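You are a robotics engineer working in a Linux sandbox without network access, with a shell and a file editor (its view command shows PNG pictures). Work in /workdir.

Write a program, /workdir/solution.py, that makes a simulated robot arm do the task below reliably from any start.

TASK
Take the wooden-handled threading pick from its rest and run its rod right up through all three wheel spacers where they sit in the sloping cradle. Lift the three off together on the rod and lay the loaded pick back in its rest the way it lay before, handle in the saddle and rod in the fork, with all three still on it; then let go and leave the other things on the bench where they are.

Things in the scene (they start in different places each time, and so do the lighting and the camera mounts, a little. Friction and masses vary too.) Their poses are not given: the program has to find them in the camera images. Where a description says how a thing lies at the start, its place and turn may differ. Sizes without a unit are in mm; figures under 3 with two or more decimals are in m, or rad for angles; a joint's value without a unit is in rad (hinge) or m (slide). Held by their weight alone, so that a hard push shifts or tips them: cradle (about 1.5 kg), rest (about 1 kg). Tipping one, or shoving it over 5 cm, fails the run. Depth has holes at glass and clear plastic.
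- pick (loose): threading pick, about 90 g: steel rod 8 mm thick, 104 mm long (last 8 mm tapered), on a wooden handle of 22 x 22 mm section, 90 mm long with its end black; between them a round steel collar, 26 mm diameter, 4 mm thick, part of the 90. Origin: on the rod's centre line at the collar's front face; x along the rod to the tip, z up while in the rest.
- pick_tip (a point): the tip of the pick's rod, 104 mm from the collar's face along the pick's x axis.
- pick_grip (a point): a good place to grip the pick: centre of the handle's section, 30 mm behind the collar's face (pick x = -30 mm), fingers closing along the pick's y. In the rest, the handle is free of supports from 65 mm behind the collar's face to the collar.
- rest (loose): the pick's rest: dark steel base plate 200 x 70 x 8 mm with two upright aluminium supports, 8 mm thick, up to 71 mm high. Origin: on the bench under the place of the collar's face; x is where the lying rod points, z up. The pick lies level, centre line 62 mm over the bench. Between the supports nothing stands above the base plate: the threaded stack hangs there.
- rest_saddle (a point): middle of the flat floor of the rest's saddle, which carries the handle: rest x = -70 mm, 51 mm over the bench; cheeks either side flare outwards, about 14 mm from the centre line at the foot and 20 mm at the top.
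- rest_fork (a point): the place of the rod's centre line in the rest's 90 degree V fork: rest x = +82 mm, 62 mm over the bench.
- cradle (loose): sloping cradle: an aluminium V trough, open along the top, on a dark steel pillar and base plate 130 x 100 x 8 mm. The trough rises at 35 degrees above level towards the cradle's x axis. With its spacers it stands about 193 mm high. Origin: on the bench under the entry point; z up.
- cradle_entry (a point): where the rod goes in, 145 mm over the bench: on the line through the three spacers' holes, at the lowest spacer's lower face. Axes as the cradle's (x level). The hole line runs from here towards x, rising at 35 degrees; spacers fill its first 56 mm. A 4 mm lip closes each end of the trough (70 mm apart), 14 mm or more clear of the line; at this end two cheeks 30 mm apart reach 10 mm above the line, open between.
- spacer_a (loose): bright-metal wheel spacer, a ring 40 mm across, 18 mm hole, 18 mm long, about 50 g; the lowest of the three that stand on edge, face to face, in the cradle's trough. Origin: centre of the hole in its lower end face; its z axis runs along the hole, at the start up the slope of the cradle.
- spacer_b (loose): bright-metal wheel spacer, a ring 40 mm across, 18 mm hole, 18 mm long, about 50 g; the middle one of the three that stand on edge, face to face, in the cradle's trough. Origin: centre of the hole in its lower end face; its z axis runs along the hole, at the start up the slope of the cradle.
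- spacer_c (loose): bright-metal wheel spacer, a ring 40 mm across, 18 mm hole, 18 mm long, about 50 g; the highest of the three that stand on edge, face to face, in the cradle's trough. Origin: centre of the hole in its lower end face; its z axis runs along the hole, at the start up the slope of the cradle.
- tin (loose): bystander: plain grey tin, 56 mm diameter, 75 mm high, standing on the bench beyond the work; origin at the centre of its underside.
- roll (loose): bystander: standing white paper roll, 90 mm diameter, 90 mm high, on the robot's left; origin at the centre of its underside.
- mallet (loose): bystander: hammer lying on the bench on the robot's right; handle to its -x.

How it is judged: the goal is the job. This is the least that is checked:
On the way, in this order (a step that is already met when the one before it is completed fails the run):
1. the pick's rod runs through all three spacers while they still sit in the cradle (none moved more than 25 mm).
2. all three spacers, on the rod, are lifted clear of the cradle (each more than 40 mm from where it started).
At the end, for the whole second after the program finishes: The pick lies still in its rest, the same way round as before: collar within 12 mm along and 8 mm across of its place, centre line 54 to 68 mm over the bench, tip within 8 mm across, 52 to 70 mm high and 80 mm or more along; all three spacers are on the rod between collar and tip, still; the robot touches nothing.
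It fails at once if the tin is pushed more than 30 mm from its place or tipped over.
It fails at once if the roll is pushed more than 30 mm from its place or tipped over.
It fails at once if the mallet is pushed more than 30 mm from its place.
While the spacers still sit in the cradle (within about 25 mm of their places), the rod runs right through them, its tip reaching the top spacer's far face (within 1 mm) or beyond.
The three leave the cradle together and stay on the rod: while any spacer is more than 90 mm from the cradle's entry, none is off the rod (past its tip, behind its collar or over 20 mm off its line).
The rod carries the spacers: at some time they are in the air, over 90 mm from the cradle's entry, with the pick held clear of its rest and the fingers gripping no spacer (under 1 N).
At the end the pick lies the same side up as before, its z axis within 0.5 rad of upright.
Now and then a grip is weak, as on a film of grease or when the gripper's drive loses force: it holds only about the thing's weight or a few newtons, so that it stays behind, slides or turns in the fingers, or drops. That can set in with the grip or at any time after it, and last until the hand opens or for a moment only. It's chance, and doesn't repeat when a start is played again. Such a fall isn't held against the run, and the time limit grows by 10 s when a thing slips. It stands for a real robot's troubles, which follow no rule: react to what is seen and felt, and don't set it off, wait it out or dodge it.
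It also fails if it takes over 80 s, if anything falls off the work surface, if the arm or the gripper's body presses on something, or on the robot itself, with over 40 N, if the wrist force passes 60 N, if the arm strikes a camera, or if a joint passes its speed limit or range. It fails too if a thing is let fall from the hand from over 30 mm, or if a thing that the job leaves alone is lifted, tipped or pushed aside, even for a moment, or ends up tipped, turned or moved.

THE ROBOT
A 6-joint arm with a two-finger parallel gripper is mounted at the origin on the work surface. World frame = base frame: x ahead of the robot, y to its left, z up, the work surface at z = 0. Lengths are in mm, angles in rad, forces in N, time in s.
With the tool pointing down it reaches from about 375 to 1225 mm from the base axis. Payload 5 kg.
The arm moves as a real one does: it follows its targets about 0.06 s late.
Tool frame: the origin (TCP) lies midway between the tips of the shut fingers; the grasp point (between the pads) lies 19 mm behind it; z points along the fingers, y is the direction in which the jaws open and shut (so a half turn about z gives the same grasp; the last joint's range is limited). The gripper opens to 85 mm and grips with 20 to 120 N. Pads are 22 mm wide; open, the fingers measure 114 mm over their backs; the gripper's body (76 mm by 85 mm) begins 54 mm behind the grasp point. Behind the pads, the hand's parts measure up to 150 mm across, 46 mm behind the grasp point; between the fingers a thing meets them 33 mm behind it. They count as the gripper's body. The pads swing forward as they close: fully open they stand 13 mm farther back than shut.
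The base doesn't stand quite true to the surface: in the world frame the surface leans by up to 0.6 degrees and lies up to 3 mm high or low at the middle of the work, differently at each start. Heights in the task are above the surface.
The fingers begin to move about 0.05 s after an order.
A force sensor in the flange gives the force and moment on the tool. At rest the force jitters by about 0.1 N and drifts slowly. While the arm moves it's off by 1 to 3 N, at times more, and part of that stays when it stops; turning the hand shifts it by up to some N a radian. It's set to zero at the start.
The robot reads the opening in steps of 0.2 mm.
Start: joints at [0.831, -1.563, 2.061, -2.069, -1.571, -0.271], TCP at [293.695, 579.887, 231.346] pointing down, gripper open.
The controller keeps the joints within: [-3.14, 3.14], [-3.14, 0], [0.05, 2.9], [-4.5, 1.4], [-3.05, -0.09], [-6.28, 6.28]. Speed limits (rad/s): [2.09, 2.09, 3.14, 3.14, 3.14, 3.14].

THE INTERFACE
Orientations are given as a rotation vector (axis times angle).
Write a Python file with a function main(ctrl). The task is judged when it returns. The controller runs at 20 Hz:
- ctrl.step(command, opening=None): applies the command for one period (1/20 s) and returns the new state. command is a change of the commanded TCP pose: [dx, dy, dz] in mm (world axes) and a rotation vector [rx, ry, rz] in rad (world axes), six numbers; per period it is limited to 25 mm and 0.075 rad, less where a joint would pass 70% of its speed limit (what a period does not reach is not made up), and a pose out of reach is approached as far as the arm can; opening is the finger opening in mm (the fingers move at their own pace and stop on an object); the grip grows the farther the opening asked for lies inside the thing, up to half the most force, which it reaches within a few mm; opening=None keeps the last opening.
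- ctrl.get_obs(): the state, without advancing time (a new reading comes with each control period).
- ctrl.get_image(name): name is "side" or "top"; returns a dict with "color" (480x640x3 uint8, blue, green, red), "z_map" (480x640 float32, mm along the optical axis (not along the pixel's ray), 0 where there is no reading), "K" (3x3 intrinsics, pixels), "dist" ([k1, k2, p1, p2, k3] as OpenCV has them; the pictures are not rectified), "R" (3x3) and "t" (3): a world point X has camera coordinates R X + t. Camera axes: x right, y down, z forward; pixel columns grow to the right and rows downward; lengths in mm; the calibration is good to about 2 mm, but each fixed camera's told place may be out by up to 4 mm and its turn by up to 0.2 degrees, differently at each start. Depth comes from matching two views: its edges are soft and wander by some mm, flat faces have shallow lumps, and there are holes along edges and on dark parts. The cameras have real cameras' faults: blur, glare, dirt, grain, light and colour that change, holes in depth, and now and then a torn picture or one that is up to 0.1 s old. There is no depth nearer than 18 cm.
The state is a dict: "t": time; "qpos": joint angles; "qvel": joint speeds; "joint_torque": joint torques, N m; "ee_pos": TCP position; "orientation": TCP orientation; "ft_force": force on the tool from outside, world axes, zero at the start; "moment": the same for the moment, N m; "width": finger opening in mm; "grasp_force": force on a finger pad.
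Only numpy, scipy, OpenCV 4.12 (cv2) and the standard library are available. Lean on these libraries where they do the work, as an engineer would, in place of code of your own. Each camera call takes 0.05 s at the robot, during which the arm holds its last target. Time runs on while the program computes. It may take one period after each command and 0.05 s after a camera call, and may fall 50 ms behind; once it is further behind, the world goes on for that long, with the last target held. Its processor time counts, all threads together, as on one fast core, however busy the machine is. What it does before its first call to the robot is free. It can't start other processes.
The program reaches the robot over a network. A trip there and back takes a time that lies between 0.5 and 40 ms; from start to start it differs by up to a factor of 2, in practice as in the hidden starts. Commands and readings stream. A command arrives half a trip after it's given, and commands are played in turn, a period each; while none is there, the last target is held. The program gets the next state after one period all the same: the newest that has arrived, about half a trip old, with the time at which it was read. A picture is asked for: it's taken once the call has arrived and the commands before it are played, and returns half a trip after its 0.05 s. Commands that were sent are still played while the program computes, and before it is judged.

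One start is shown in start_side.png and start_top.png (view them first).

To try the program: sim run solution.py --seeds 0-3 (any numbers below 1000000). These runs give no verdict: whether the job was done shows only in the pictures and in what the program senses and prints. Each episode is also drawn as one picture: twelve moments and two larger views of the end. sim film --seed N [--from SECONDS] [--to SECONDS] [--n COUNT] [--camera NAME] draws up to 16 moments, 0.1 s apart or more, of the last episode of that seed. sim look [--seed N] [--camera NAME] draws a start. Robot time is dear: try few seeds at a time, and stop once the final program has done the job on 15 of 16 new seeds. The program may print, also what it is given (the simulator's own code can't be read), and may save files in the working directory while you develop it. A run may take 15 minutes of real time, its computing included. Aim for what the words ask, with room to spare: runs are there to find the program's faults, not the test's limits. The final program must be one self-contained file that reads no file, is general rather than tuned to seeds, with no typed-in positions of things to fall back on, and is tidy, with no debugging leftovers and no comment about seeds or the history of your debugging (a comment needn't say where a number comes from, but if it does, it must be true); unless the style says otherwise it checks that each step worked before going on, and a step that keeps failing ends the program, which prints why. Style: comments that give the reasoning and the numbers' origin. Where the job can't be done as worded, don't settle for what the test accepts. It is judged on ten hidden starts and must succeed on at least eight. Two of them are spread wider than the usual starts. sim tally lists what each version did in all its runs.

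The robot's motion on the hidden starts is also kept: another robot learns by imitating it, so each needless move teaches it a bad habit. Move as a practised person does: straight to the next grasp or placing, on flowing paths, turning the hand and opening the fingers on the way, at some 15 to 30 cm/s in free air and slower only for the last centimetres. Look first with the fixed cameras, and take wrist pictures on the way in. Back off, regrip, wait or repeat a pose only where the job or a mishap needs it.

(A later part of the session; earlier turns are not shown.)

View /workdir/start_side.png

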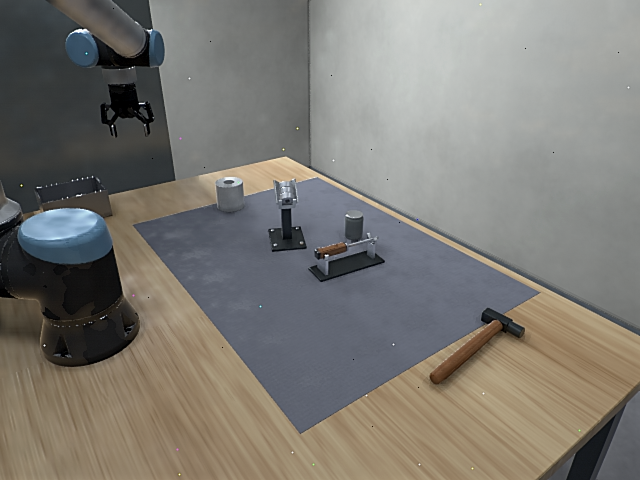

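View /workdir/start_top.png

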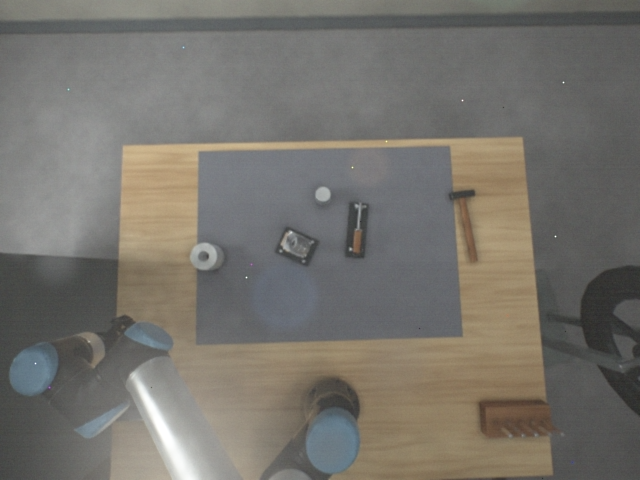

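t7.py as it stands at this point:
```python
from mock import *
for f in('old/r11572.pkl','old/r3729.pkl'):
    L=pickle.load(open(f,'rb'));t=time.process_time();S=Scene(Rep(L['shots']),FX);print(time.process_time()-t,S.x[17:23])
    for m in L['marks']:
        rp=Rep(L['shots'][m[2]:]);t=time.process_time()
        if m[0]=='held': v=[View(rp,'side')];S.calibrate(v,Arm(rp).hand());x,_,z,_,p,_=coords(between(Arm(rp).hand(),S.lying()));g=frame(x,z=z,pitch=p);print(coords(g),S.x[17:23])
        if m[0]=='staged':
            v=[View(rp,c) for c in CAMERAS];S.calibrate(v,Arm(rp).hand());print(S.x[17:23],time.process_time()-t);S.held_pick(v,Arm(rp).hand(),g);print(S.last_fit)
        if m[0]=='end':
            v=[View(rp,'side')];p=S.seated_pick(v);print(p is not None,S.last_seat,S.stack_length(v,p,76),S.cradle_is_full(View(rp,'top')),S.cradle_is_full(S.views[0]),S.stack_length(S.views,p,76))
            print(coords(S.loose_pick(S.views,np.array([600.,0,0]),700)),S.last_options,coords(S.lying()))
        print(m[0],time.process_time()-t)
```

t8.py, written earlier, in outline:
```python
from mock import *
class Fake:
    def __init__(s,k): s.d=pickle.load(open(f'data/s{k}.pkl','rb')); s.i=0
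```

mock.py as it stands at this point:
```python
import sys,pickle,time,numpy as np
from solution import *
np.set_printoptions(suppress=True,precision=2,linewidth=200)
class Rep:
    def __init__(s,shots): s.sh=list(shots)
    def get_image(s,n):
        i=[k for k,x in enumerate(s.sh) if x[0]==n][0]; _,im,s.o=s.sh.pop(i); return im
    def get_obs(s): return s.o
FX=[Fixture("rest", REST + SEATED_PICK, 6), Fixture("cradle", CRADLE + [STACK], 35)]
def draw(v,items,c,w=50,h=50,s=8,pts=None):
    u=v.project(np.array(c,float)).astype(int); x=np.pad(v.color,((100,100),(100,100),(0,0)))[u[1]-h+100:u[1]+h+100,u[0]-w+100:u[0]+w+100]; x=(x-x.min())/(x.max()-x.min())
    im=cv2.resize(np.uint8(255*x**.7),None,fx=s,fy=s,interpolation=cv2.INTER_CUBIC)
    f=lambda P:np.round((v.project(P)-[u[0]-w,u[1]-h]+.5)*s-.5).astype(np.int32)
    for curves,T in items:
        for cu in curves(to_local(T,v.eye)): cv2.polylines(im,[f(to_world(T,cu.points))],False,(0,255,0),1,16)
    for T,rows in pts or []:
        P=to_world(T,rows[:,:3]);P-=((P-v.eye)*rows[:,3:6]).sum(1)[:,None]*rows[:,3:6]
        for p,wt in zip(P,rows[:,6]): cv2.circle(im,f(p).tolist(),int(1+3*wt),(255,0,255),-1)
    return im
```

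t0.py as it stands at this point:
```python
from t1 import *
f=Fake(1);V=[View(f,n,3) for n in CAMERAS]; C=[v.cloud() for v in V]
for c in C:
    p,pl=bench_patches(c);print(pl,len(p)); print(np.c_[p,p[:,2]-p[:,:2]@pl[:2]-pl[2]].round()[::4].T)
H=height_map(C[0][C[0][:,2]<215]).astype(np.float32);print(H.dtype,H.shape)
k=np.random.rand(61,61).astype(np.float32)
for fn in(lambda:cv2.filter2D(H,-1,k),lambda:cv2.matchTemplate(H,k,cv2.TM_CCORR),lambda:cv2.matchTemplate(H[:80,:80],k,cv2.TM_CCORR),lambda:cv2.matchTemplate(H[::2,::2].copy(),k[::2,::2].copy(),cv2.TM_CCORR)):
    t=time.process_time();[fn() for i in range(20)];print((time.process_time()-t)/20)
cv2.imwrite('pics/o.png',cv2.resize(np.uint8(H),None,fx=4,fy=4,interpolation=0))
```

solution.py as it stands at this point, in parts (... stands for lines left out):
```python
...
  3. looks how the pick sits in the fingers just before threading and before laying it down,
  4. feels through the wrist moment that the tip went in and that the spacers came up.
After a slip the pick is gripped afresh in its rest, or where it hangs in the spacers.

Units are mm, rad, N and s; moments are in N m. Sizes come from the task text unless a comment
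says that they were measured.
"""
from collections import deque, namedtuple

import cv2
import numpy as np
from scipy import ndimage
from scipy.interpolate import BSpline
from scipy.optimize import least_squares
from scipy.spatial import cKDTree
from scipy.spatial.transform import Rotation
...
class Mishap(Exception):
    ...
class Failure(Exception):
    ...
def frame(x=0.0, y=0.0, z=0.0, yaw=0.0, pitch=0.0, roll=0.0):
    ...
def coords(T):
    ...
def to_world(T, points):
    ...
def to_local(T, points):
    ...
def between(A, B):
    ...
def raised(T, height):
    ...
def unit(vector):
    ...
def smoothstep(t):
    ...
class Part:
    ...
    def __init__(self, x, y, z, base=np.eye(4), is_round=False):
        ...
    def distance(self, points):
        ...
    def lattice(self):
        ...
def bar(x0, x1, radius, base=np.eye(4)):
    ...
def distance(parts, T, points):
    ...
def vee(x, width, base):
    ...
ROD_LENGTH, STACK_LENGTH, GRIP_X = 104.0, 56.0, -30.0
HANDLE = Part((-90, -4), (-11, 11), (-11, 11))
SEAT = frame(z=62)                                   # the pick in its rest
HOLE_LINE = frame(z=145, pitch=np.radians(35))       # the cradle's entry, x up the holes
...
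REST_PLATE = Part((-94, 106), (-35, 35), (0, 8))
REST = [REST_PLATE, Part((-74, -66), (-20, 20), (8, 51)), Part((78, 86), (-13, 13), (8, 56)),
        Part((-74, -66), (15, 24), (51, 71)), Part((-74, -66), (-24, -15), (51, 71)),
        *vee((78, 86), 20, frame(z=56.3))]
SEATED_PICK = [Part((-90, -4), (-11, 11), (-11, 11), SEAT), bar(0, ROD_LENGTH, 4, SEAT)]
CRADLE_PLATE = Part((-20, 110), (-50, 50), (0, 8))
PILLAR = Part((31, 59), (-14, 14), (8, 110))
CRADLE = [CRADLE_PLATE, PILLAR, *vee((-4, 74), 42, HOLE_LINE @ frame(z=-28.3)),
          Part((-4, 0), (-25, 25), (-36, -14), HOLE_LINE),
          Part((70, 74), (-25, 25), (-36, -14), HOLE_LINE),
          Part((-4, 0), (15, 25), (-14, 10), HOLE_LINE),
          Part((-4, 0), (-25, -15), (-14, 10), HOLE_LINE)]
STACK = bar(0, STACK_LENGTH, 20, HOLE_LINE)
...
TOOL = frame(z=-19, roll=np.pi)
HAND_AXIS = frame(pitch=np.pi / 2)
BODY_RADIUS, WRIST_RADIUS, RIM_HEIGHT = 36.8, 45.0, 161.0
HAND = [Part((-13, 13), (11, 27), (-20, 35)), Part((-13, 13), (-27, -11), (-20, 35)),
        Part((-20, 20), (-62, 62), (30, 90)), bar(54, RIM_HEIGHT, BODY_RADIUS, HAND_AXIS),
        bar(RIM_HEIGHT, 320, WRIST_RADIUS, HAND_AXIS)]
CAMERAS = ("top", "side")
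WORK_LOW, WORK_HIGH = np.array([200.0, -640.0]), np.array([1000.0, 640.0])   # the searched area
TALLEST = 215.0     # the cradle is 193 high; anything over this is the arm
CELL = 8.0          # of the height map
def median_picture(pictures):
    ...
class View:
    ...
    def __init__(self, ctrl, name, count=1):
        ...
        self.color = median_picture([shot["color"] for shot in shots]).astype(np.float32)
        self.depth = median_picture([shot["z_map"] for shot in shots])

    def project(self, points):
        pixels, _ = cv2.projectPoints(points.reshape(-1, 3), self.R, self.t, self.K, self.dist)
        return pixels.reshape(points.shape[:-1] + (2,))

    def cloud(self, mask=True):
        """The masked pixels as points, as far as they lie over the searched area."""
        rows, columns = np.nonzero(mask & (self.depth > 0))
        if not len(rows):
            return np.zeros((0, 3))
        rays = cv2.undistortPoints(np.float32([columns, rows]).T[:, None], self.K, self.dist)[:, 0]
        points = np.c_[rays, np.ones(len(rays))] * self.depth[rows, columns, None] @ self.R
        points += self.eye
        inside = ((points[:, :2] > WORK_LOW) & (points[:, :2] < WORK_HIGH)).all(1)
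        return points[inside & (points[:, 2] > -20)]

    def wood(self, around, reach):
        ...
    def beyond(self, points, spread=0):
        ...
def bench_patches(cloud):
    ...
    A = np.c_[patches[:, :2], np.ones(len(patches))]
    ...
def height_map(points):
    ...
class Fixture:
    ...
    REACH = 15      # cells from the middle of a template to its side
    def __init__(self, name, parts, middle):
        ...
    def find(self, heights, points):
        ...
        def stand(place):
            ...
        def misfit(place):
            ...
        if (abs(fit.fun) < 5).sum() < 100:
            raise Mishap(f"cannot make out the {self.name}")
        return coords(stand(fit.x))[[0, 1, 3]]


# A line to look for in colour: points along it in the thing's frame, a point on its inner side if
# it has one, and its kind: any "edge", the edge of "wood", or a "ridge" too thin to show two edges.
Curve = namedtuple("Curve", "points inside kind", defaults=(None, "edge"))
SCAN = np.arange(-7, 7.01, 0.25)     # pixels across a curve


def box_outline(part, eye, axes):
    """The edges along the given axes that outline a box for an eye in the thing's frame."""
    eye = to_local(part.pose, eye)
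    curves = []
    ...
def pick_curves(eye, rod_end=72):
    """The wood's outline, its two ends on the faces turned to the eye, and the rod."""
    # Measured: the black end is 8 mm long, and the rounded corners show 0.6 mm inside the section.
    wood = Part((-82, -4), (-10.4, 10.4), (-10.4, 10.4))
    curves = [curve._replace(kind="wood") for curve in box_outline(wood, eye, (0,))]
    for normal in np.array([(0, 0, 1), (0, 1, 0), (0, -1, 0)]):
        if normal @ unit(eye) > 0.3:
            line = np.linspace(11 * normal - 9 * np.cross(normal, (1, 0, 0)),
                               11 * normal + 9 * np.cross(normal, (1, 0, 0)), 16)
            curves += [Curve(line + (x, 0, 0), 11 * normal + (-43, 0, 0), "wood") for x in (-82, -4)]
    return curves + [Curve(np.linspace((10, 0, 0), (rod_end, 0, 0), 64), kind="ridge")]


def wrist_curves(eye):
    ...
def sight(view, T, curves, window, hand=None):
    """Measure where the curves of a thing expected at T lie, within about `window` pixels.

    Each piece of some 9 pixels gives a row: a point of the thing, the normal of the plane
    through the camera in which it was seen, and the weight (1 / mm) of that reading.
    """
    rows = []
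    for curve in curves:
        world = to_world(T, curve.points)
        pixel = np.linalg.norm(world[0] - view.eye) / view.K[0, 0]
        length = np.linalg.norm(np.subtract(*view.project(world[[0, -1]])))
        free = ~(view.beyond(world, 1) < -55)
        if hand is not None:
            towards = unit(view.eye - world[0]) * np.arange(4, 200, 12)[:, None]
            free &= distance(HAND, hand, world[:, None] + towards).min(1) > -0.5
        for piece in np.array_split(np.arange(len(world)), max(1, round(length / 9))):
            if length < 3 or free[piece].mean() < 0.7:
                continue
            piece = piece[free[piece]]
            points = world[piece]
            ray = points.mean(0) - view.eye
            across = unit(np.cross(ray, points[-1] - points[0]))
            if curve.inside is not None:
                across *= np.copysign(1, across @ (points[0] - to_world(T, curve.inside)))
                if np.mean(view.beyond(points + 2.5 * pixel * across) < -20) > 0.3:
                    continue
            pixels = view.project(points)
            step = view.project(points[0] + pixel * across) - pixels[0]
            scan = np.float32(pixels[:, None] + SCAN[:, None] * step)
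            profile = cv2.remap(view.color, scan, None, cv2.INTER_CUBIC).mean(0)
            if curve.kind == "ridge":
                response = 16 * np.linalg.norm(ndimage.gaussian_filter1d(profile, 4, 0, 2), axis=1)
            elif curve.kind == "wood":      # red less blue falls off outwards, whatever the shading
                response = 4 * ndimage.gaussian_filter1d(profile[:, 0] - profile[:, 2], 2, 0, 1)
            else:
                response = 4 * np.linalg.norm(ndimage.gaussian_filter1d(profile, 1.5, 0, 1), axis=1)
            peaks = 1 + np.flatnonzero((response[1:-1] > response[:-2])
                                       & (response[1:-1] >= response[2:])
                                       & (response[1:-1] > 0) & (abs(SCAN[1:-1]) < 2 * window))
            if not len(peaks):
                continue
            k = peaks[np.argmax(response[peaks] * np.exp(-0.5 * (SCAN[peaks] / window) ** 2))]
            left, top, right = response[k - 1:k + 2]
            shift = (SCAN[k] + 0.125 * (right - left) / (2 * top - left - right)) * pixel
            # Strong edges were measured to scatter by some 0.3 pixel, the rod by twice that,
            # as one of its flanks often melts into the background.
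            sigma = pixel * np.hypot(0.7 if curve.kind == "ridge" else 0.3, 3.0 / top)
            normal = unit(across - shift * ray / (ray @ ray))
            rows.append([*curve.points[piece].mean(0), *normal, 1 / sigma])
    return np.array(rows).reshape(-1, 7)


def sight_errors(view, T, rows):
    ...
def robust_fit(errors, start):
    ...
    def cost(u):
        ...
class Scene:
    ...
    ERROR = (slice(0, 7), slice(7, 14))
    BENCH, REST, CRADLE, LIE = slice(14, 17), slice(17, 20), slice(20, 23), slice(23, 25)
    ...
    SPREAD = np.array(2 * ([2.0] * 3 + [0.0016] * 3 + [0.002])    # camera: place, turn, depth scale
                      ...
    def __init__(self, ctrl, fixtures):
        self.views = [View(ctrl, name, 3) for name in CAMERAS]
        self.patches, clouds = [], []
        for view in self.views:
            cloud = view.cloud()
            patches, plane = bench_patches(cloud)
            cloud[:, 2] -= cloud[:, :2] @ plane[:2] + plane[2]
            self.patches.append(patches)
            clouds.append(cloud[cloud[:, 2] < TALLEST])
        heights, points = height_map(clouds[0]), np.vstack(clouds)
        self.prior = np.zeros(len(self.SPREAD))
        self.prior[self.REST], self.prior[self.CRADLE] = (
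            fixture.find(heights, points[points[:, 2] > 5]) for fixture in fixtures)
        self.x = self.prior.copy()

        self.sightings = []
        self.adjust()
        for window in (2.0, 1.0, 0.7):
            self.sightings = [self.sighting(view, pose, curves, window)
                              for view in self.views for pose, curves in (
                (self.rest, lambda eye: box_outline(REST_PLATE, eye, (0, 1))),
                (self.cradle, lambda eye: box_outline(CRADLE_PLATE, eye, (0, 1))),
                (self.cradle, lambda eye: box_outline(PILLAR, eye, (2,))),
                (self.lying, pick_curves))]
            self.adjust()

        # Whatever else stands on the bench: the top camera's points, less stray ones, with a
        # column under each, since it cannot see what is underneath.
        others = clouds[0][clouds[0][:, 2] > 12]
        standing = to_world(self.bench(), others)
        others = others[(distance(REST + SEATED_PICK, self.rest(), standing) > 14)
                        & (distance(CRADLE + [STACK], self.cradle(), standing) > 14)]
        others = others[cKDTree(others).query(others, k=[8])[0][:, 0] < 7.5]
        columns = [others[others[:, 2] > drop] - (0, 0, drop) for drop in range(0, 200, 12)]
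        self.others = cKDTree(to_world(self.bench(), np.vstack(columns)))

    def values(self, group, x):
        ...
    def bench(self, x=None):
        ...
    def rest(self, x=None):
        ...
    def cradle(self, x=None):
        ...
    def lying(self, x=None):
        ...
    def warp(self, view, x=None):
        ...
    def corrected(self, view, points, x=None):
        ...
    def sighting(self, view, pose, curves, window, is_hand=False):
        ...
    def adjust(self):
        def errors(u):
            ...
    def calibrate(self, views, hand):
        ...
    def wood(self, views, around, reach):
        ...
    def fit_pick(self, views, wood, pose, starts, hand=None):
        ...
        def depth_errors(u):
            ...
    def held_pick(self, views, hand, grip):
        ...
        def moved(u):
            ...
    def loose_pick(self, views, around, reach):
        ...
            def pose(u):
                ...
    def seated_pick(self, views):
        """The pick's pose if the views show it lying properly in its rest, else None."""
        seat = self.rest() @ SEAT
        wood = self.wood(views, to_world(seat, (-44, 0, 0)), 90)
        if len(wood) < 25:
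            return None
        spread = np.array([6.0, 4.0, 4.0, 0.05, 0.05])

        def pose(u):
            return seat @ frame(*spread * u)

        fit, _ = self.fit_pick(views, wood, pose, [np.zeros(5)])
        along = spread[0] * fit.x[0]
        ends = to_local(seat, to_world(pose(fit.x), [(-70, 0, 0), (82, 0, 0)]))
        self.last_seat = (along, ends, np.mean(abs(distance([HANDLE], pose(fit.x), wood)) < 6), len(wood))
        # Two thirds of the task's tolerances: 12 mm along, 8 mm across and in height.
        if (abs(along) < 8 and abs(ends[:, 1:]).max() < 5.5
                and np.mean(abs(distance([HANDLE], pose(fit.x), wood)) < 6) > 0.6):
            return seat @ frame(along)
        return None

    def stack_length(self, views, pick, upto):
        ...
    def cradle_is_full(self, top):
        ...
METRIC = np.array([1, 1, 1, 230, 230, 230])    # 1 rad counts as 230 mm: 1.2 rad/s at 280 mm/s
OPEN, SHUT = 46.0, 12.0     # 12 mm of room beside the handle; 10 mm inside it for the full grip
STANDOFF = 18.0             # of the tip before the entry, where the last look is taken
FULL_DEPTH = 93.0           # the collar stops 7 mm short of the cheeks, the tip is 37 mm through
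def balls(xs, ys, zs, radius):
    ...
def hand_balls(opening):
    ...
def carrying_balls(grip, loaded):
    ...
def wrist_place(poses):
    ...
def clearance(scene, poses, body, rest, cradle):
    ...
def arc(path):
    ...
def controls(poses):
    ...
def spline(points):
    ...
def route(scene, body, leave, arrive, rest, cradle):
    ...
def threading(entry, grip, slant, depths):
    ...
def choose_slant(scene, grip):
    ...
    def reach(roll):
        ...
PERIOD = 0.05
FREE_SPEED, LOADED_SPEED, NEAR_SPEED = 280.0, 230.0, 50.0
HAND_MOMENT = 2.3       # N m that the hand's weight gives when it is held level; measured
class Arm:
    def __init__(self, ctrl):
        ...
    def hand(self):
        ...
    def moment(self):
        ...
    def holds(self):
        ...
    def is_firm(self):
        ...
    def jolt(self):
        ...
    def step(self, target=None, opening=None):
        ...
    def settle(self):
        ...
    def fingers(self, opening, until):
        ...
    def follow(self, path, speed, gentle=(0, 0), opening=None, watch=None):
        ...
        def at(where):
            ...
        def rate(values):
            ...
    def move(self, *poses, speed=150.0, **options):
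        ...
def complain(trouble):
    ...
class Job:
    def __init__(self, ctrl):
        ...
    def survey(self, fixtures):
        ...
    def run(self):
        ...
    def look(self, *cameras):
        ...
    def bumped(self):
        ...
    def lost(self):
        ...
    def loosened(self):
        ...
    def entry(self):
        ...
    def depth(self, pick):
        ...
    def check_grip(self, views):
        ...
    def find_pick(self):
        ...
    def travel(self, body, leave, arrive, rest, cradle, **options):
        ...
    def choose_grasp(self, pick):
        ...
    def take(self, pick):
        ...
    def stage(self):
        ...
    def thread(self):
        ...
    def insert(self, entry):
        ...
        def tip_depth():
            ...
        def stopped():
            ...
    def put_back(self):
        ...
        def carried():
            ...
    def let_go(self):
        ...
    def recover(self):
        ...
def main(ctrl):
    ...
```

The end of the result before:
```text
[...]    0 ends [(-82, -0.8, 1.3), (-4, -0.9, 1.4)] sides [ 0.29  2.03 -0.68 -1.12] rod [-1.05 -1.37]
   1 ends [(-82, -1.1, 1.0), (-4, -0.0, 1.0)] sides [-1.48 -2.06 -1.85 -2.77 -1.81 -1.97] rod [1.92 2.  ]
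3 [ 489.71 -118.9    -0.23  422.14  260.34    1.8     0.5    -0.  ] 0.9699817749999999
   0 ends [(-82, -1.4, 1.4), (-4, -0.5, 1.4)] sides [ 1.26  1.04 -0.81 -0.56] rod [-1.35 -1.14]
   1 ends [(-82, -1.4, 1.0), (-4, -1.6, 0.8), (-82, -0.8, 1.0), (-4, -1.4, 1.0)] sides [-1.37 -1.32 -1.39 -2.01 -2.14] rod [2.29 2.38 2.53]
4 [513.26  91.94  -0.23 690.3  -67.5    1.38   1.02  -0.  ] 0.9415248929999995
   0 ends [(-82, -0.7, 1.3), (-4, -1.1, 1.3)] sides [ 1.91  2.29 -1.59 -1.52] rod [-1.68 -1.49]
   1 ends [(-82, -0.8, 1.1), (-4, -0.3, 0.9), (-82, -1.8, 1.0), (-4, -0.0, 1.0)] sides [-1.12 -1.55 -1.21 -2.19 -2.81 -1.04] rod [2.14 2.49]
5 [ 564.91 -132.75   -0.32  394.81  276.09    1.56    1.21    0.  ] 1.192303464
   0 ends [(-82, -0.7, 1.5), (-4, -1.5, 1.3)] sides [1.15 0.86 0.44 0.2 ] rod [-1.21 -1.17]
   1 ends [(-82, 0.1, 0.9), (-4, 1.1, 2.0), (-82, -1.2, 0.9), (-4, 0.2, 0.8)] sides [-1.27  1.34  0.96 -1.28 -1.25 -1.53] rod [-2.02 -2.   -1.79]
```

```bash
cd /workdir; python3 - <<'E'
s=open('solution.py').read()
def rep(a,b,n=1):
    global s
    assert s.count(a)>=1,a
    s=s.replace(a,b) if n==0 else s.replace(a,b,n)
rep('''    # Measured: the black end is 8 mm long, and the rounded corners show 0.6 mm inside the section.
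    wood = Part((-82, -4), (-10.4, 10.4), (-10.4, 10.4))
    curves = [curve._replace(kind="wood") for curve in box_outline(wood, eye, (0,))]
''','''    # Measured: the black end is 8 mm long, and the wood with its rounded corners shows about
    # 24 mm wide to either camera.
    aside = 12 * unit(np.cross((1, 0, 0), eye))
    curves = [Curve(np.linspace((-78, 0, 0), (-8, 0, 0), 64) + side * aside, np.zeros(3), "wood")
              for side in (-1, 1)]
''')
rep('''            # Strong edges were measured to scatter by some 0.3 pixel, the rod by twice that,
            # as one of its flanks often melts into the background.
            sigma = pixel * np.hypot(0.7 if''','''            # Strong edges were measured to scatter by some 0.3 pixel. The rod can be out by a
            # whole one, as one of its flanks often melts into the background.
            sigma = pixel * np.hypot(1.1 if''')
rep("spread = np.array([6.0, 4.0, 4.0, 0.05, 0.05])","spread = np.array([6.0, 3.0, 4.0, 0.025, 0.05])")
rep('''        rays = cv2.undistortPoints(np.float32([columns, rows]).T[:, None], self.K, self.dist)[:, 0]
''','''        rays = cv2.undistortPoints(np.float32([columns, rows]).T[:, None], self.K, self.dist)[:, 0]
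''')
rep('''            cloud = view.cloud()
''','''            cloud = view.cloud(view.work_area())
''')
rep('''    def cloud(self, mask=True):''','''    def work_area(self):
        """A mask of the pixels in which something on the searched area can show."""
        corners = np.array(list(product(*zip([*WORK_LOW, 0], [*WORK_HIGH, TALLEST]))))
        pixels = (corners @ self.R.T + self.t) @ self.K.T
        outline = cv2.convexHull(np.int32(pixels[:, :2] / pixels[:, 2:]))
        return cv2.fillConvexPoly(np.zeros(self.depth.shape, np.uint8), outline, 1) > 0

    def cloud(self, mask):''')
rep("namedtuple\n","namedtuple\nfrom itertools import product\n")
open('solution.py','w').write(s)
E
export OPENBLAS_NUM_THREADS=1; python3 t7.py; cat > t10.py <<'E'
from t8 import *
import cProfile,pstats
f=Fake(2);Scene(f,FX);cProfile.run('Scene(f,FX)','/tmp/p');pstats.Stats('/tmp/p').sort_stats('cumtime').print_stats(22)
E
python3 t10.py | cut -c1-150
```

```text
0.780986264 [582.14 -53.68  -0.07 583.86  99.6    1.57]
close 3.723000000066534e-06
[29.57  0.    0.22  0.   -0.    0.  ] [582.53 -53.97  -0.07 584.37  99.33   1.57]
held 0.12116493400000006
[583.26 -53.45  -0.07 585.01  99.93   1.57] 0.12036590599999997
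(array([ 3.11, -1.45, -1.03]), np.float64(2.9213908873103467), 171)
staged 0.21080860300000004
in 1.243000000039629e-06
down 8.090000001015341e-07
True (np.float64(-0.17058608361408398), array([[-70.13,   0.52,   1.23],
       [ 81.79,   3.39,  -2.7 ]]), np.float64(0.944), 250) 60.0 False True 0.0
[584.08 -52.52  60.4   -0.05  -0.02  -0.  ] [np.float64(0.11422976804544796), np.float64(2.477493033758029)] [583.85 -53.4   61.53  -0.07  -0.01  -0.  ]
end 0.2832998
0.8000434859999999 [ 489.64 -119.02   -0.23  422.09  259.98    1.8 ]
close 2.328999999967607e-06
[28.52  0.   -0.89  0.   -0.    0.  ] [ 488.38 -119.32   -0.23  420.81  259.77    1.8 ]
held 0.14818430699999974
[ 488.86 -118.58   -0.23  421.23  260.65    1.8 ] 0.12852577700000012
(array([0.86, 1.07, 1.39]), np.float64(0.6634199303507047), 171)
staged 0.21873235899999965
in 1.3839999999376573e-06
down 8.639999995452285e-07
True (np.float64(0.15820422155543237), array([[-69.83,   1.67,   0.6 ],
       [ 82.14,   2.74,  -2.06]]), np.float64(0.9435215946843853), 301) 64.0 False True 0.0
[ 488.82 -116.95   56.29   -0.23   -0.02   -0.  ] [np.float64(0.10106988512132073), np.float64(2.599033169534163)] [ 488.48 -117.93   58.27   -0.24    0.01    0.  ]
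end 0.21644675399999969
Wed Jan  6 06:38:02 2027    /tmp/p

         169883 function calls (169840 primitive calls) in 1.057 seconds

   Ordered by: cumulative time
   List reduced from 339 to 22 due to restriction <22>

   ncalls  tottime  percall  cumtime  percall filename:lineno(function)
        1    0.000    0.000    1.057    1.057 {built-in method builtins.exec}
        1    0.001    0.001    1.057    1.057 <string>:1(<module>)
        1    0.011    0.011    1.056    1.056 /workdir/solution.py:428(__init__)
       24    0.001    0.000    0.456    0.019 /workdir/solution.py:495(sighting)
       24    0.054    0.002    0.442    0.018 /workdir/solution.py:354(sight)
        4    0.000    0.000    0.259    0.065 /workdir/solution.py:500(adjust)
        4    0.000    0.000    0.259    0.065 /workdir/solution.py:410(robust_fit)
      364    0.007    0.000    0.229    0.001 /workdir/solution.py:412(cost)
      364    0.018    0.000    0.210    0.001 /workdir/solution.py:501(errors)
        3    0.003    0.001    0.198    0.066 /workdir/solution.py:439(<genexpr>)
        2    0.008    0.004    0.195    0.098 /workdir/solution.py:271(find)
      856    0.004    0.000    0.194    0.000 /workdir/solution.py:182(project)
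```

```bash
cd /workdir; python3 - <<'E'
s=open('solution.py').read()
a=s.index("    def work_area");b=s.index("    def cloud(self, mask):")
s=s[:a]+s[b:]
s=s.replace("def cloud(self, mask):","def cloud(self, mask=True):").replace("view.cloud(view.work_area())","view.cloud()").replace("from itertools import product\n","")
s=s.replace('''        length = np.linalg.norm(np.subtract(*view.project(world[[0, -1]])))
''','''        pixels = view.project(world)
        length = np.linalg.norm(pixels[-1] - pixels[0])
''').replace('''            pixels = view.project(points)
            step = view.project(points[0] + pixel * across) - pixels[0]
            scan = np.float32(pixels[:, None] + SCAN[:, None] * step)''','''            step = view.project(points[0] + pixel * across) - pixels[piece[0]]
            scan = np.float32(pixels[piece, None] + SCAN[:, None] * step)''')
open('solution.py','w').write(s)
E
cat > plan.py <<'E'
import solution as so
from mock import *
rng=np.random.default_rng(int(sys.argv[1]))
def cyl(c,r,h): return np.array([[c[0]+r*np.cos(a),c[1]+r*np.sin(a),z] for a in np.arange(0,6.28,.15) for z in np.linspace(0,h,8)])
def layout():
    while 1:
        S=object.__new__(Scene);S.x=np.zeros(25)
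        S.x[17:20]=rng.uniform(430,640),rng.uniform(-350,350),np.radians(rng.uniform(-28,28))
        S.x[20:23]=rng.uniform(370,720),rng.uniform(-330,380),np.radians(rng.uniform(45,112))
        if np.hypot(*(S.x[17:19]-S.x[20:22]))<150: continue
        if distance(CRADLE,S.cradle(),to_world(S.rest(),REST_PLATE.lattice()[::20])).min()<10: continue
        o=np.vstack([cyl((rng.uniform(680,800),rng.uniform(-40,40)),28,75),cyl((rng.uniform(500,650),rng.uniform(430,480)),45,90),[[x,y,25] for y in [rng.uniform(-520,-450)] for x in range(420,720,5)]])
        if min(distance(CRADLE,S.cradle(),o).min(),distance(REST,S.rest(),o).min())<15: continue
        S.others=cKDTree(o);S.calibrate=lambda *a:None;S.held_pick=lambda v,h,g:g;return S
class C:
    def __init__(s): s.p=np.array([293.695,579.887,231.346]);s.R=Rotation.from_rotvec([-2.6766,-1.6447,0]);s.w=85;s.t=0;s.log=[];s.g=85
    def get_obs(s):
        R=s.R.as_matrix()@np.diag([1,-1,-1]);m=2.3*np.array([-R[2,1],R[2,0],0])+(0,.15*s.__dict__.get('ld',0),0)
        return dict(t=s.t,ee_pos=s.p.copy(),orientation=s.R.as_rotvec(),ft_force=np.zeros(3),moment=R@m,width=s.w,grasp_force=58*(s.w<22))
    def step(s,c,o=None):
        s.p+=c[:3];s.R=Rotation.from_rotvec(c[3:])*s.R;s.t+=.05
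        if o is not None:s.g=o
        s.w=max(21.2,s.w+np.clip(s.g-s.w,-7,7));T=frame(*s.p);T[:3,:3]=s.R.as_matrix();s.log.append((s.ph,coords(T@np.linalg.inv(TOOL)),c));return s.get_obs()
paths=[]
for n in range(int(sys.argv[2])):
    S=layout();c=C();J=object.__new__(Job);J.ctrl=c;J.arm=Arm(c);J.scene=S;J.grip=J.taken_at=None;J.loaded=False;J.look=lambda *a:[]
    t=time.process_time();c.ph=0;J.take(S.lying());c.ph=1;ins=J.insert
    def I(e): c.ph=2;return ins(e)
    J.insert=I;J.thread();g=J.grip;c.ph=3;c.ld=1;J.put_back();t=time.process_time()-t
    ph=np.array([l[0] for l in c.log]);P=np.array([l[1] for l in c.log]);cm=np.array([l[2] for l in c.log])
    out=[]
    for k,(body,r,cr) in enumerate(((hand_balls(OPEN),REST+SEATED_PICK,CRADLE+[STACK]),(carrying_balls(g,0),REST,CRADLE+[STACK]),(carrying_balls(g,0),REST,None),(carrying_balls(g,1),REST,CRADLE))):
        Q=P[ph==k];gp=clearance(S,Q,body,r,cr)
        m=np.ones(len(Q),bool) if k==2 else (np.linalg.norm(Q[:,:3]-Q[0,:3],axis=1)>35)&(np.linalg.norm(Q[:,:3]-(Q[-1,:3] if k<3 else P[ph==0][-1,:3]),axis=1)>(35 if k<3 else 75))
        out+=[gp[m].min() if m.any() else 99,Q[:,2].max()]
    b,o,u=wrist_place(P);D=np.hypot(o,u);q2=np.arctan2(u,o)+np.arccos((613**2+D**2-571**2)/(2*613*D));q3=np.pi-np.arccos((613**2+571**2-D**2)/(2*613*571))
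    print(n,S.x[[17,18,20,21]].round(),np.degrees(S.x[[19,22]]).round(),'sl',np.degrees(J.slant).round(),'gap/top',np.round(out),'reach',o.min().round(),'q3',q3.max().round(2),'dq',np.array([abs(np.diff(x)).max()*20 for x in(b,q2,q3)]),'st',np.linalg.norm(cm[:,:3],axis=1).max().round(),np.linalg.norm(cm[:,3:],axis=1).max().round(3),'T',round(c.t,1),round(t,2))
    im=np.full((330,450,3),255,np.uint8);f=lambda p,k:np.int32(np.c_[(620-p[:,1])*.38,(900-p[:,0])*.3 if k else 325-p[:,2]*.35])
    for k in(0,1):
        for parts,T in((REST,S.rest()),(CRADLE+[STACK],S.cradle())):
            for p in parts:
                for q in f(to_world(T,p.lattice()[::7]),k): im[q[1],q[0]]=120
        for j,col in enumerate(((0,160,0),(255,0,0),(0,0,0),(0,0,255))):
            for q in f(P[ph==j],k): cv2.circle(im,q.tolist(),1,col,-1)
    paths.append(im)
cv2.imwrite('pics/o.png',np.vstack([np.hstack(paths[i:i+4]) for i in range(0,16,4)]))
E
export OPENBLAS_NUM_THREADS=1; python3 plan.py 0 48
```

View /workdir/pics/o.png

```text
0 [ 564. -161.  376.  247.] [-26. 106.] sl [0. 4. 0.] gap/top [ 16. 250.  16. 110.  28. 122.   8. 176.] reach 227.0 q3 2.61 dq [0.57 0.45 0.29] st 13.0 0.053 T 14.5 0.15
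1 [ 431.  250.  625. -205.] [-26. 103.] sl [0. 4. 0.] gap/top [ 16. 250.   5. 266.  28. 122.   9. 258.] reach 254.0 q3 2.54 dq [0.54 0.5  0.4 ] st 13.0 0.043 T 15.2 0.16
2 [571. 103. 504. 378.] [  6. 111.] sl [0. 4. 0.] gap/top [ 15. 250.  13. 110.  28. 122.   8. 176.] reach 341.0 q3 2.46 dq [0.49 0.4  0.3 ] st 13.0 0.057 T 12.4 0.1
3 [ 512.  273.  588. -270.] [-15. 101.] sl [0. 4. 0.] gap/top [ 16. 250.   5. 266.  28. 122.   8. 258.] reach 299.0 q3 2.43 dq [0.57 0.48 0.37] st 13.0 0.039 T 15.2 0.23
4 [ 462.  -35.  451. -293.] [17. 72.] sl [0. 4. 0.] gap/top [ 16. 250.   8. 242.  18. 122.   8. 234.] reach 235.0 q3 2.65 dq [0.67 0.57 0.36] st 14.0 0.033 T 12.8 0.18
5 [472. 309. 407. 117.] [ -8. 107.] sl [0. 4. 0.] gap/top [ 16. 250.   9. 242.  28. 122.   8. 258.] reach 222.0 q3 2.49 dq [0.67 0.58 0.24] st 13.0 0.05 T 13.0 0.25
6 [639. 314. 635.  23.] [-2. 80.] sl [0. 4. 0.] gap/top [ 16. 250.   7. 242.  28. 122.   8. 234.] reach 395.0 q3 2.31 dq [0.56 0.48 0.21] st 13.0 0.038 T 12.9 0.16
7 [ 454.  160.  709. -320.] [ 24. 103.] sl [0. 4. 0.] gap/top [ 16. 250.   6. 266.  25. 122.   8. 234.] reach 254.0 q3 2.63 dq [0.59 0.5  0.5 ] st 14.0 0.027 T 14.4 0.27
8 [ 559. -330.  376.  208.] [12. 79.] sl [ 0.  4. 10.] gap/top [ 15. 250.  15. 110.  28. 122.   8. 176.] reach 226.0 q3 2.67 dq [0.66 0.46 0.37] st 14.0 0.036 T 14.3 0.12
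9 [ 520.  326.  461. -158.] [  3. 105.] sl [0. 4. 0.] gap/top [ 16. 250.   6. 266.  28. 122.   9. 258.] reach 267.0 q3 2.44 dq [0.67 0.5  0.26] st 13.0 0.035 T 14.2 0.17
10 [600.  42. 515. 251.] [-12.  87.] sl [0. 4. 0.] gap/top [ 16. 250.  12. 110.  11. 122.   8. 176.] reach 309.0 q3 2.53 dq [0.48 0.42 0.27] st 13.0 0.059 T 12.3 0.11
11 [461. -65. 385. 254.] [23. 73.] sl [ 0.  4. 20.] gap/top [ 15. 250.  17. 110.  28. 122.   7. 176.] reach 208.0 q3 2.64 dq [0.69 0.55 0.35] st 13.0 0.05 T 11.8 0.12
12 [488. 142. 414. 284.] [25. 49.] sl [ 0.  4. 30.] gap/top [ 16. 250.   8. 110.  25. 122.   8. 176.] reach 189.0 q3 2.73 dq [0.58 0.52 0.39] st 14.0 0.054 T 10.4 0.09
13 [ 495. -161.  678.   33.] [20. 68.] sl [0. 4. 0.] gap/top [ 15. 250.   4. 124.  23. 122.   9. 176.] reach 258.0 q3 2.53 dq [0.67 0.46 0.36] st 14.0 0.048 T 11.8 0.11
14 [ 511. -306.  401.  -49.] [ 13. 104.] sl [0. 4. 0.] gap/top [ 15. 251.  18. 124.  28. 122.   8. 176.] reach 248.0 q3 2.43 dq [0.7  0.51 0.32] st 14.0 0.057 T 13.2 0.18
15 [ 445. -301.  592.   23.] [21. 56.] sl [0. 4. 0.] gap/top [ 16. 250.  17. 110.  28. 122.   8. 176.] reach 207.0 q3 2.55 dq [0.78 0.46 0.38] st 14.0 0.038 T 12.4 0.14
16 [ 596. -285.  439.  244.] [ 4. 78.] sl [0. 4. 0.] gap/top [ 15. 250.  15. 110.  28. 122.   9. 176.] reach 222.0 q3 2.7 dq [0.61 0.42 0.39] st 13.0 0.037 T 14.2 0.15
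17 [ 601.   72.  690. -284.] [  9. 101.] sl [0. 4. 0.] gap/top [ 16. 250.   6. 242.  24. 122.   8. 258.] reach 385.0 q3 2.42 dq [0.49 0.47 0.43] st 13.0 0.037 T 14.1 0.21
18 [498. 208. 497. -34.] [-15.  81.] sl [0. 4. 0.] gap/top [ 15. 250.   8. 242.  28. 122.   8. 234.] reach 235.0 q3 2.52 dq [0.7  0.6  0.26] st 13.0 0.044 T 13.1 0.22
19 [459. 143. 714. 269.] [18. 73.] sl [0. 4. 0.] gap/top [ 16. 250.  15. 124.  28. 122.   7. 176.] reach 253.0 q3 2.63 dq [0.58 0.47 0.38] st 13.0 0.044 T 11.3 0.13
20 [ 553. -264.  609.  255.] [ 24. 105.] sl [0. 4. 0.] gap/top [ 16. 250.  15. 110.  28. 122.   8. 176.] reach 279.0 q3 2.46 dq [0.66 0.39 0.34] st 14.0 0.039 T 14.1 0.17
21 [ 542.  219.  493. -209.] [28. 71.] sl [0. 4. 0.] gap/top [ 16. 250.   6. 242.  28. 122.   8. 258.] reach 281.0 q3 2.46 dq [0.74 0.55 0.27] st 14.0 0.025 T 13.1 0.24
22 [ 489. -217.  568.   14.] [ 20. 105.] sl [0. 4. 0.] gap/top [ 16. 250.  13. 124.  28. 122.   7. 176.] reach 246.0 q3 2.51 dq [0.7  0.45 0.39] st 14.0 0.054 T 12.8 0.24
23 [ 506. -119.  440.   34.] [25. 47.] sl [ 0.  4. 20.] gap/top [ 16. 251.   8. 110.  28. 122.   7. 176.] reach 247.0 q3 2.63 dq [0.66 0.52 0.31] st 14.0 0.049 T 11.2 0.21
24 [ 547. -341.  621.  129.] [12. 86.] sl [0. 4. 0.] gap/top [ 16. 250.  16. 110.  17. 122.   8. 176.] reach 264.0 q3 2.47 dq [0.68 0.4  0.35] st 14.0 0.041 T 13.9 0.22
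25 [ 530. -171.  376.   82.] [-24.  58.] sl [ 0.  4. 20.] gap/top [ 16. 251.  17. 110.  28. 122.   7. 176.] reach 196.0 q3 2.67 dq [0.6  0.5  0.39] st 14.0 0.054 T 13.0 0.24
26 [587. 101. 399. -80.] [13. 80.] sl [0. 4. 0.] gap/top [ 16. 250.   9. 242.  28. 122.   9. 258.] reach 254.0 q3 2.49 dq [0.77 0.57 0.26] st 14.0 0.038 T 12.7 0.29
27 [ 505.   20.  642. -209.] [-15.  84.] sl [0. 4. 0.] gap/top [ 16. 250.   7. 219.  28. 122.   8. 234.] reach 284.0 q3 2.59 dq [0.54 0.52 0.41] st 13.0 0.043 T 13.6 0.19
28 [ 527. -149.  613.  164.] [-15.  58.] sl [0. 4. 0.] gap/top [ 16. 250.  16. 110.  28. 122.   9. 176.] reach 285.0 q3 2.57 dq [0.6  0.44 0.33] st 13.0 0.052 T 12.5 0.17
29 [ 530. -169.  619.  269.] [-19.  90.] sl [0. 4. 0.] gap/top [ 16. 250.  15. 110.  28. 122.   8. 176.] reach 284.0 q3 2.51 dq [0.6  0.43 0.32] st 13.0 0.05 T 14.0 0.21
30 [ 465.  264.  387. -189.] [22. 88.] sl [0. 4. 0.] gap/top [ 15. 250.   6. 266.  28. 122.   8. 258.] reach 192.0 q3 2.54 dq [0.87 0.59 0.31] st 14.0 0.027 T 13.5 0.31
31 [ 592.  225.  473. -133.] [-6. 69.] sl [0. 4. 0.] gap/top [ 16. 250.   6. 242.  28. 122.   7. 258.] reach 261.0 q3 2.45 dq [0.76 0.58 0.21] st 13.0 0.032 T 13.5 0.33
32 [520. 240. 676. 339.] [-23.  63.] sl [12.  1.  0.] gap/top [ 16. 250.  11. 119.  10. 122.   8. 176.] reach 380.0 q3 2.43 dq [0.37 0.39 0.22] st 11.0 0.056 T 12.1 0.25
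33 [ 551. -250.  522.  211.] [-27.  86.] sl [0. 4. 0.] gap/top [ 16. 250.  16. 110.  28. 122.   8. 176.] reach 284.0 q3 2.54 dq [0.6  0.4  0.32] st 13.0 0.051 T 14.4 0.17
34 [ 604. -168.  440.  -23.] [-19.  79.] sl [0. 4. 0.] gap/top [ 16. 251.  16. 110.  28. 122.   8. 176.] reach 288.0 q3 2.53 dq [0.55 0.46 0.34] st 14.0 0.056 T 13.1 0.18
35 [486. 254. 606.  73.] [-13.  87.] sl [0. 4. 0.] gap/top [ 16. 250.   8. 219.  28. 122.   8. 234.] reach 300.0 q3 2.49 dq [0.54 0.55 0.28] st 13.0 0.046 T 12.8 0.29
36 [ 542. -234.  378.  -64.] [17. 77.] sl [0. 4. 0.] gap/top [ 16. 251.  17. 110.  28. 122.   8. 176.] reach 272.0 q3 2.55 dq [0.66 0.5  0.34] st 14.0 0.05 T 12.3 0.25
37 [518. -80. 602. 139.] [ 6. 51.] sl [0. 4. 0.] gap/top [ 16. 250.  11. 110.  28. 122.   8. 176.] reach 271.0 q3 2.63 dq [0.61 0.48 0.34] st 13.0 0.053 T 11.3 0.19
38 [ 486. -346.  607.  136.] [12. 91.] sl [0. 4. 0.] gap/top [ 15. 250.  16. 110.  28. 122.   8. 176.] reach 228.0 q3 2.52 dq [0.73 0.43 0.37] st 14.0 0.04 T 14.2 0.27
39 [518. -85. 519. 113.] [-21.  70.] sl [8. 1. 0.] gap/top [ 16. 250.  11. 117.  10. 122.   7. 176.] reach 247.0 q3 2.61 dq [0.57 0.45 0.31] st 12.0 0.059 T 12.8 0.27
40 [ 469. -181.  554.   -0.] [13. 60.] sl [0. 4. 0.] gap/top [ 15. 250.  15. 110.  20. 122.   8. 176.] reach 237.0 q3 2.57 dq [0.71 0.48 0.37] st 13.0 0.056 T 11.6 0.19
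41 [ 614.   71.  436. -105.] [16. 70.] sl [0. 4. 0.] gap/top [ 16. 250.   9. 242.  28. 122.   7. 258.] reach 282.0 q3 2.48 dq [0.77 0.56 0.26] st 14.0 0.035 T 12.6 0.26
42 [ 617. -297.  472.  -45.] [-27. 110.] sl [0. 4. 0.] gap/top [ 16. 251.  15. 110.  27. 122.   7. 176.] reach 312.0 q3 2.37 dq [0.58 0.45 0.27] st 13.0 0.059 T 14.7 0.24
43 [ 476.   53.  486. -156.] [17. 94.] sl [0. 4. 0.] gap/top [ 15. 250.   9. 242.  28. 122.   8. 257.] reach 244.0 q3 2.63 dq [0.61 0.56 0.34] st 13.0 0.042 T 12.8 0.26
44 [ 559. -160.  431.  211.] [ -6. 102.] sl [0. 4. 0.] gap/top [ 16. 251.  16. 110.  28. 122.   8. 176.] reach 271.0 q3 2.54 dq [0.59 0.48 0.28] st 14.0 0.053 T 13.6 0.19
45 [ 472. -326.  656. -242.] [ 27. 102.] sl [0. 4. 0.] gap/top [ 16. 250.   9. 147.  28. 122.   8. 176.] reach 222.0 q3 2.53 dq [0.75 0.49 0.56] st 14.0 0.048 T 13.1 0.18
46 [ 498. -242.  692. -124.] [ 28. 100.] sl [0. 4. 0.] gap/top [ 15. 250.  11. 147.  28. 122.   8. 176.] reach 249.0 q3 2.5 dq [0.7  0.49 0.53] st 14.0 0.047 T 12.8 0.17
47 [ 638. -339.  487.  -42.] [ -7. 103.] sl [0. 4. 0.] gap/top [ 15. 251.  16. 110.  28. 122.   8. 176.] reach 313.0 q3 2.35 dq [0.59 0.44 0.28] st 14.0 0.056 T 14.1 0.18
```

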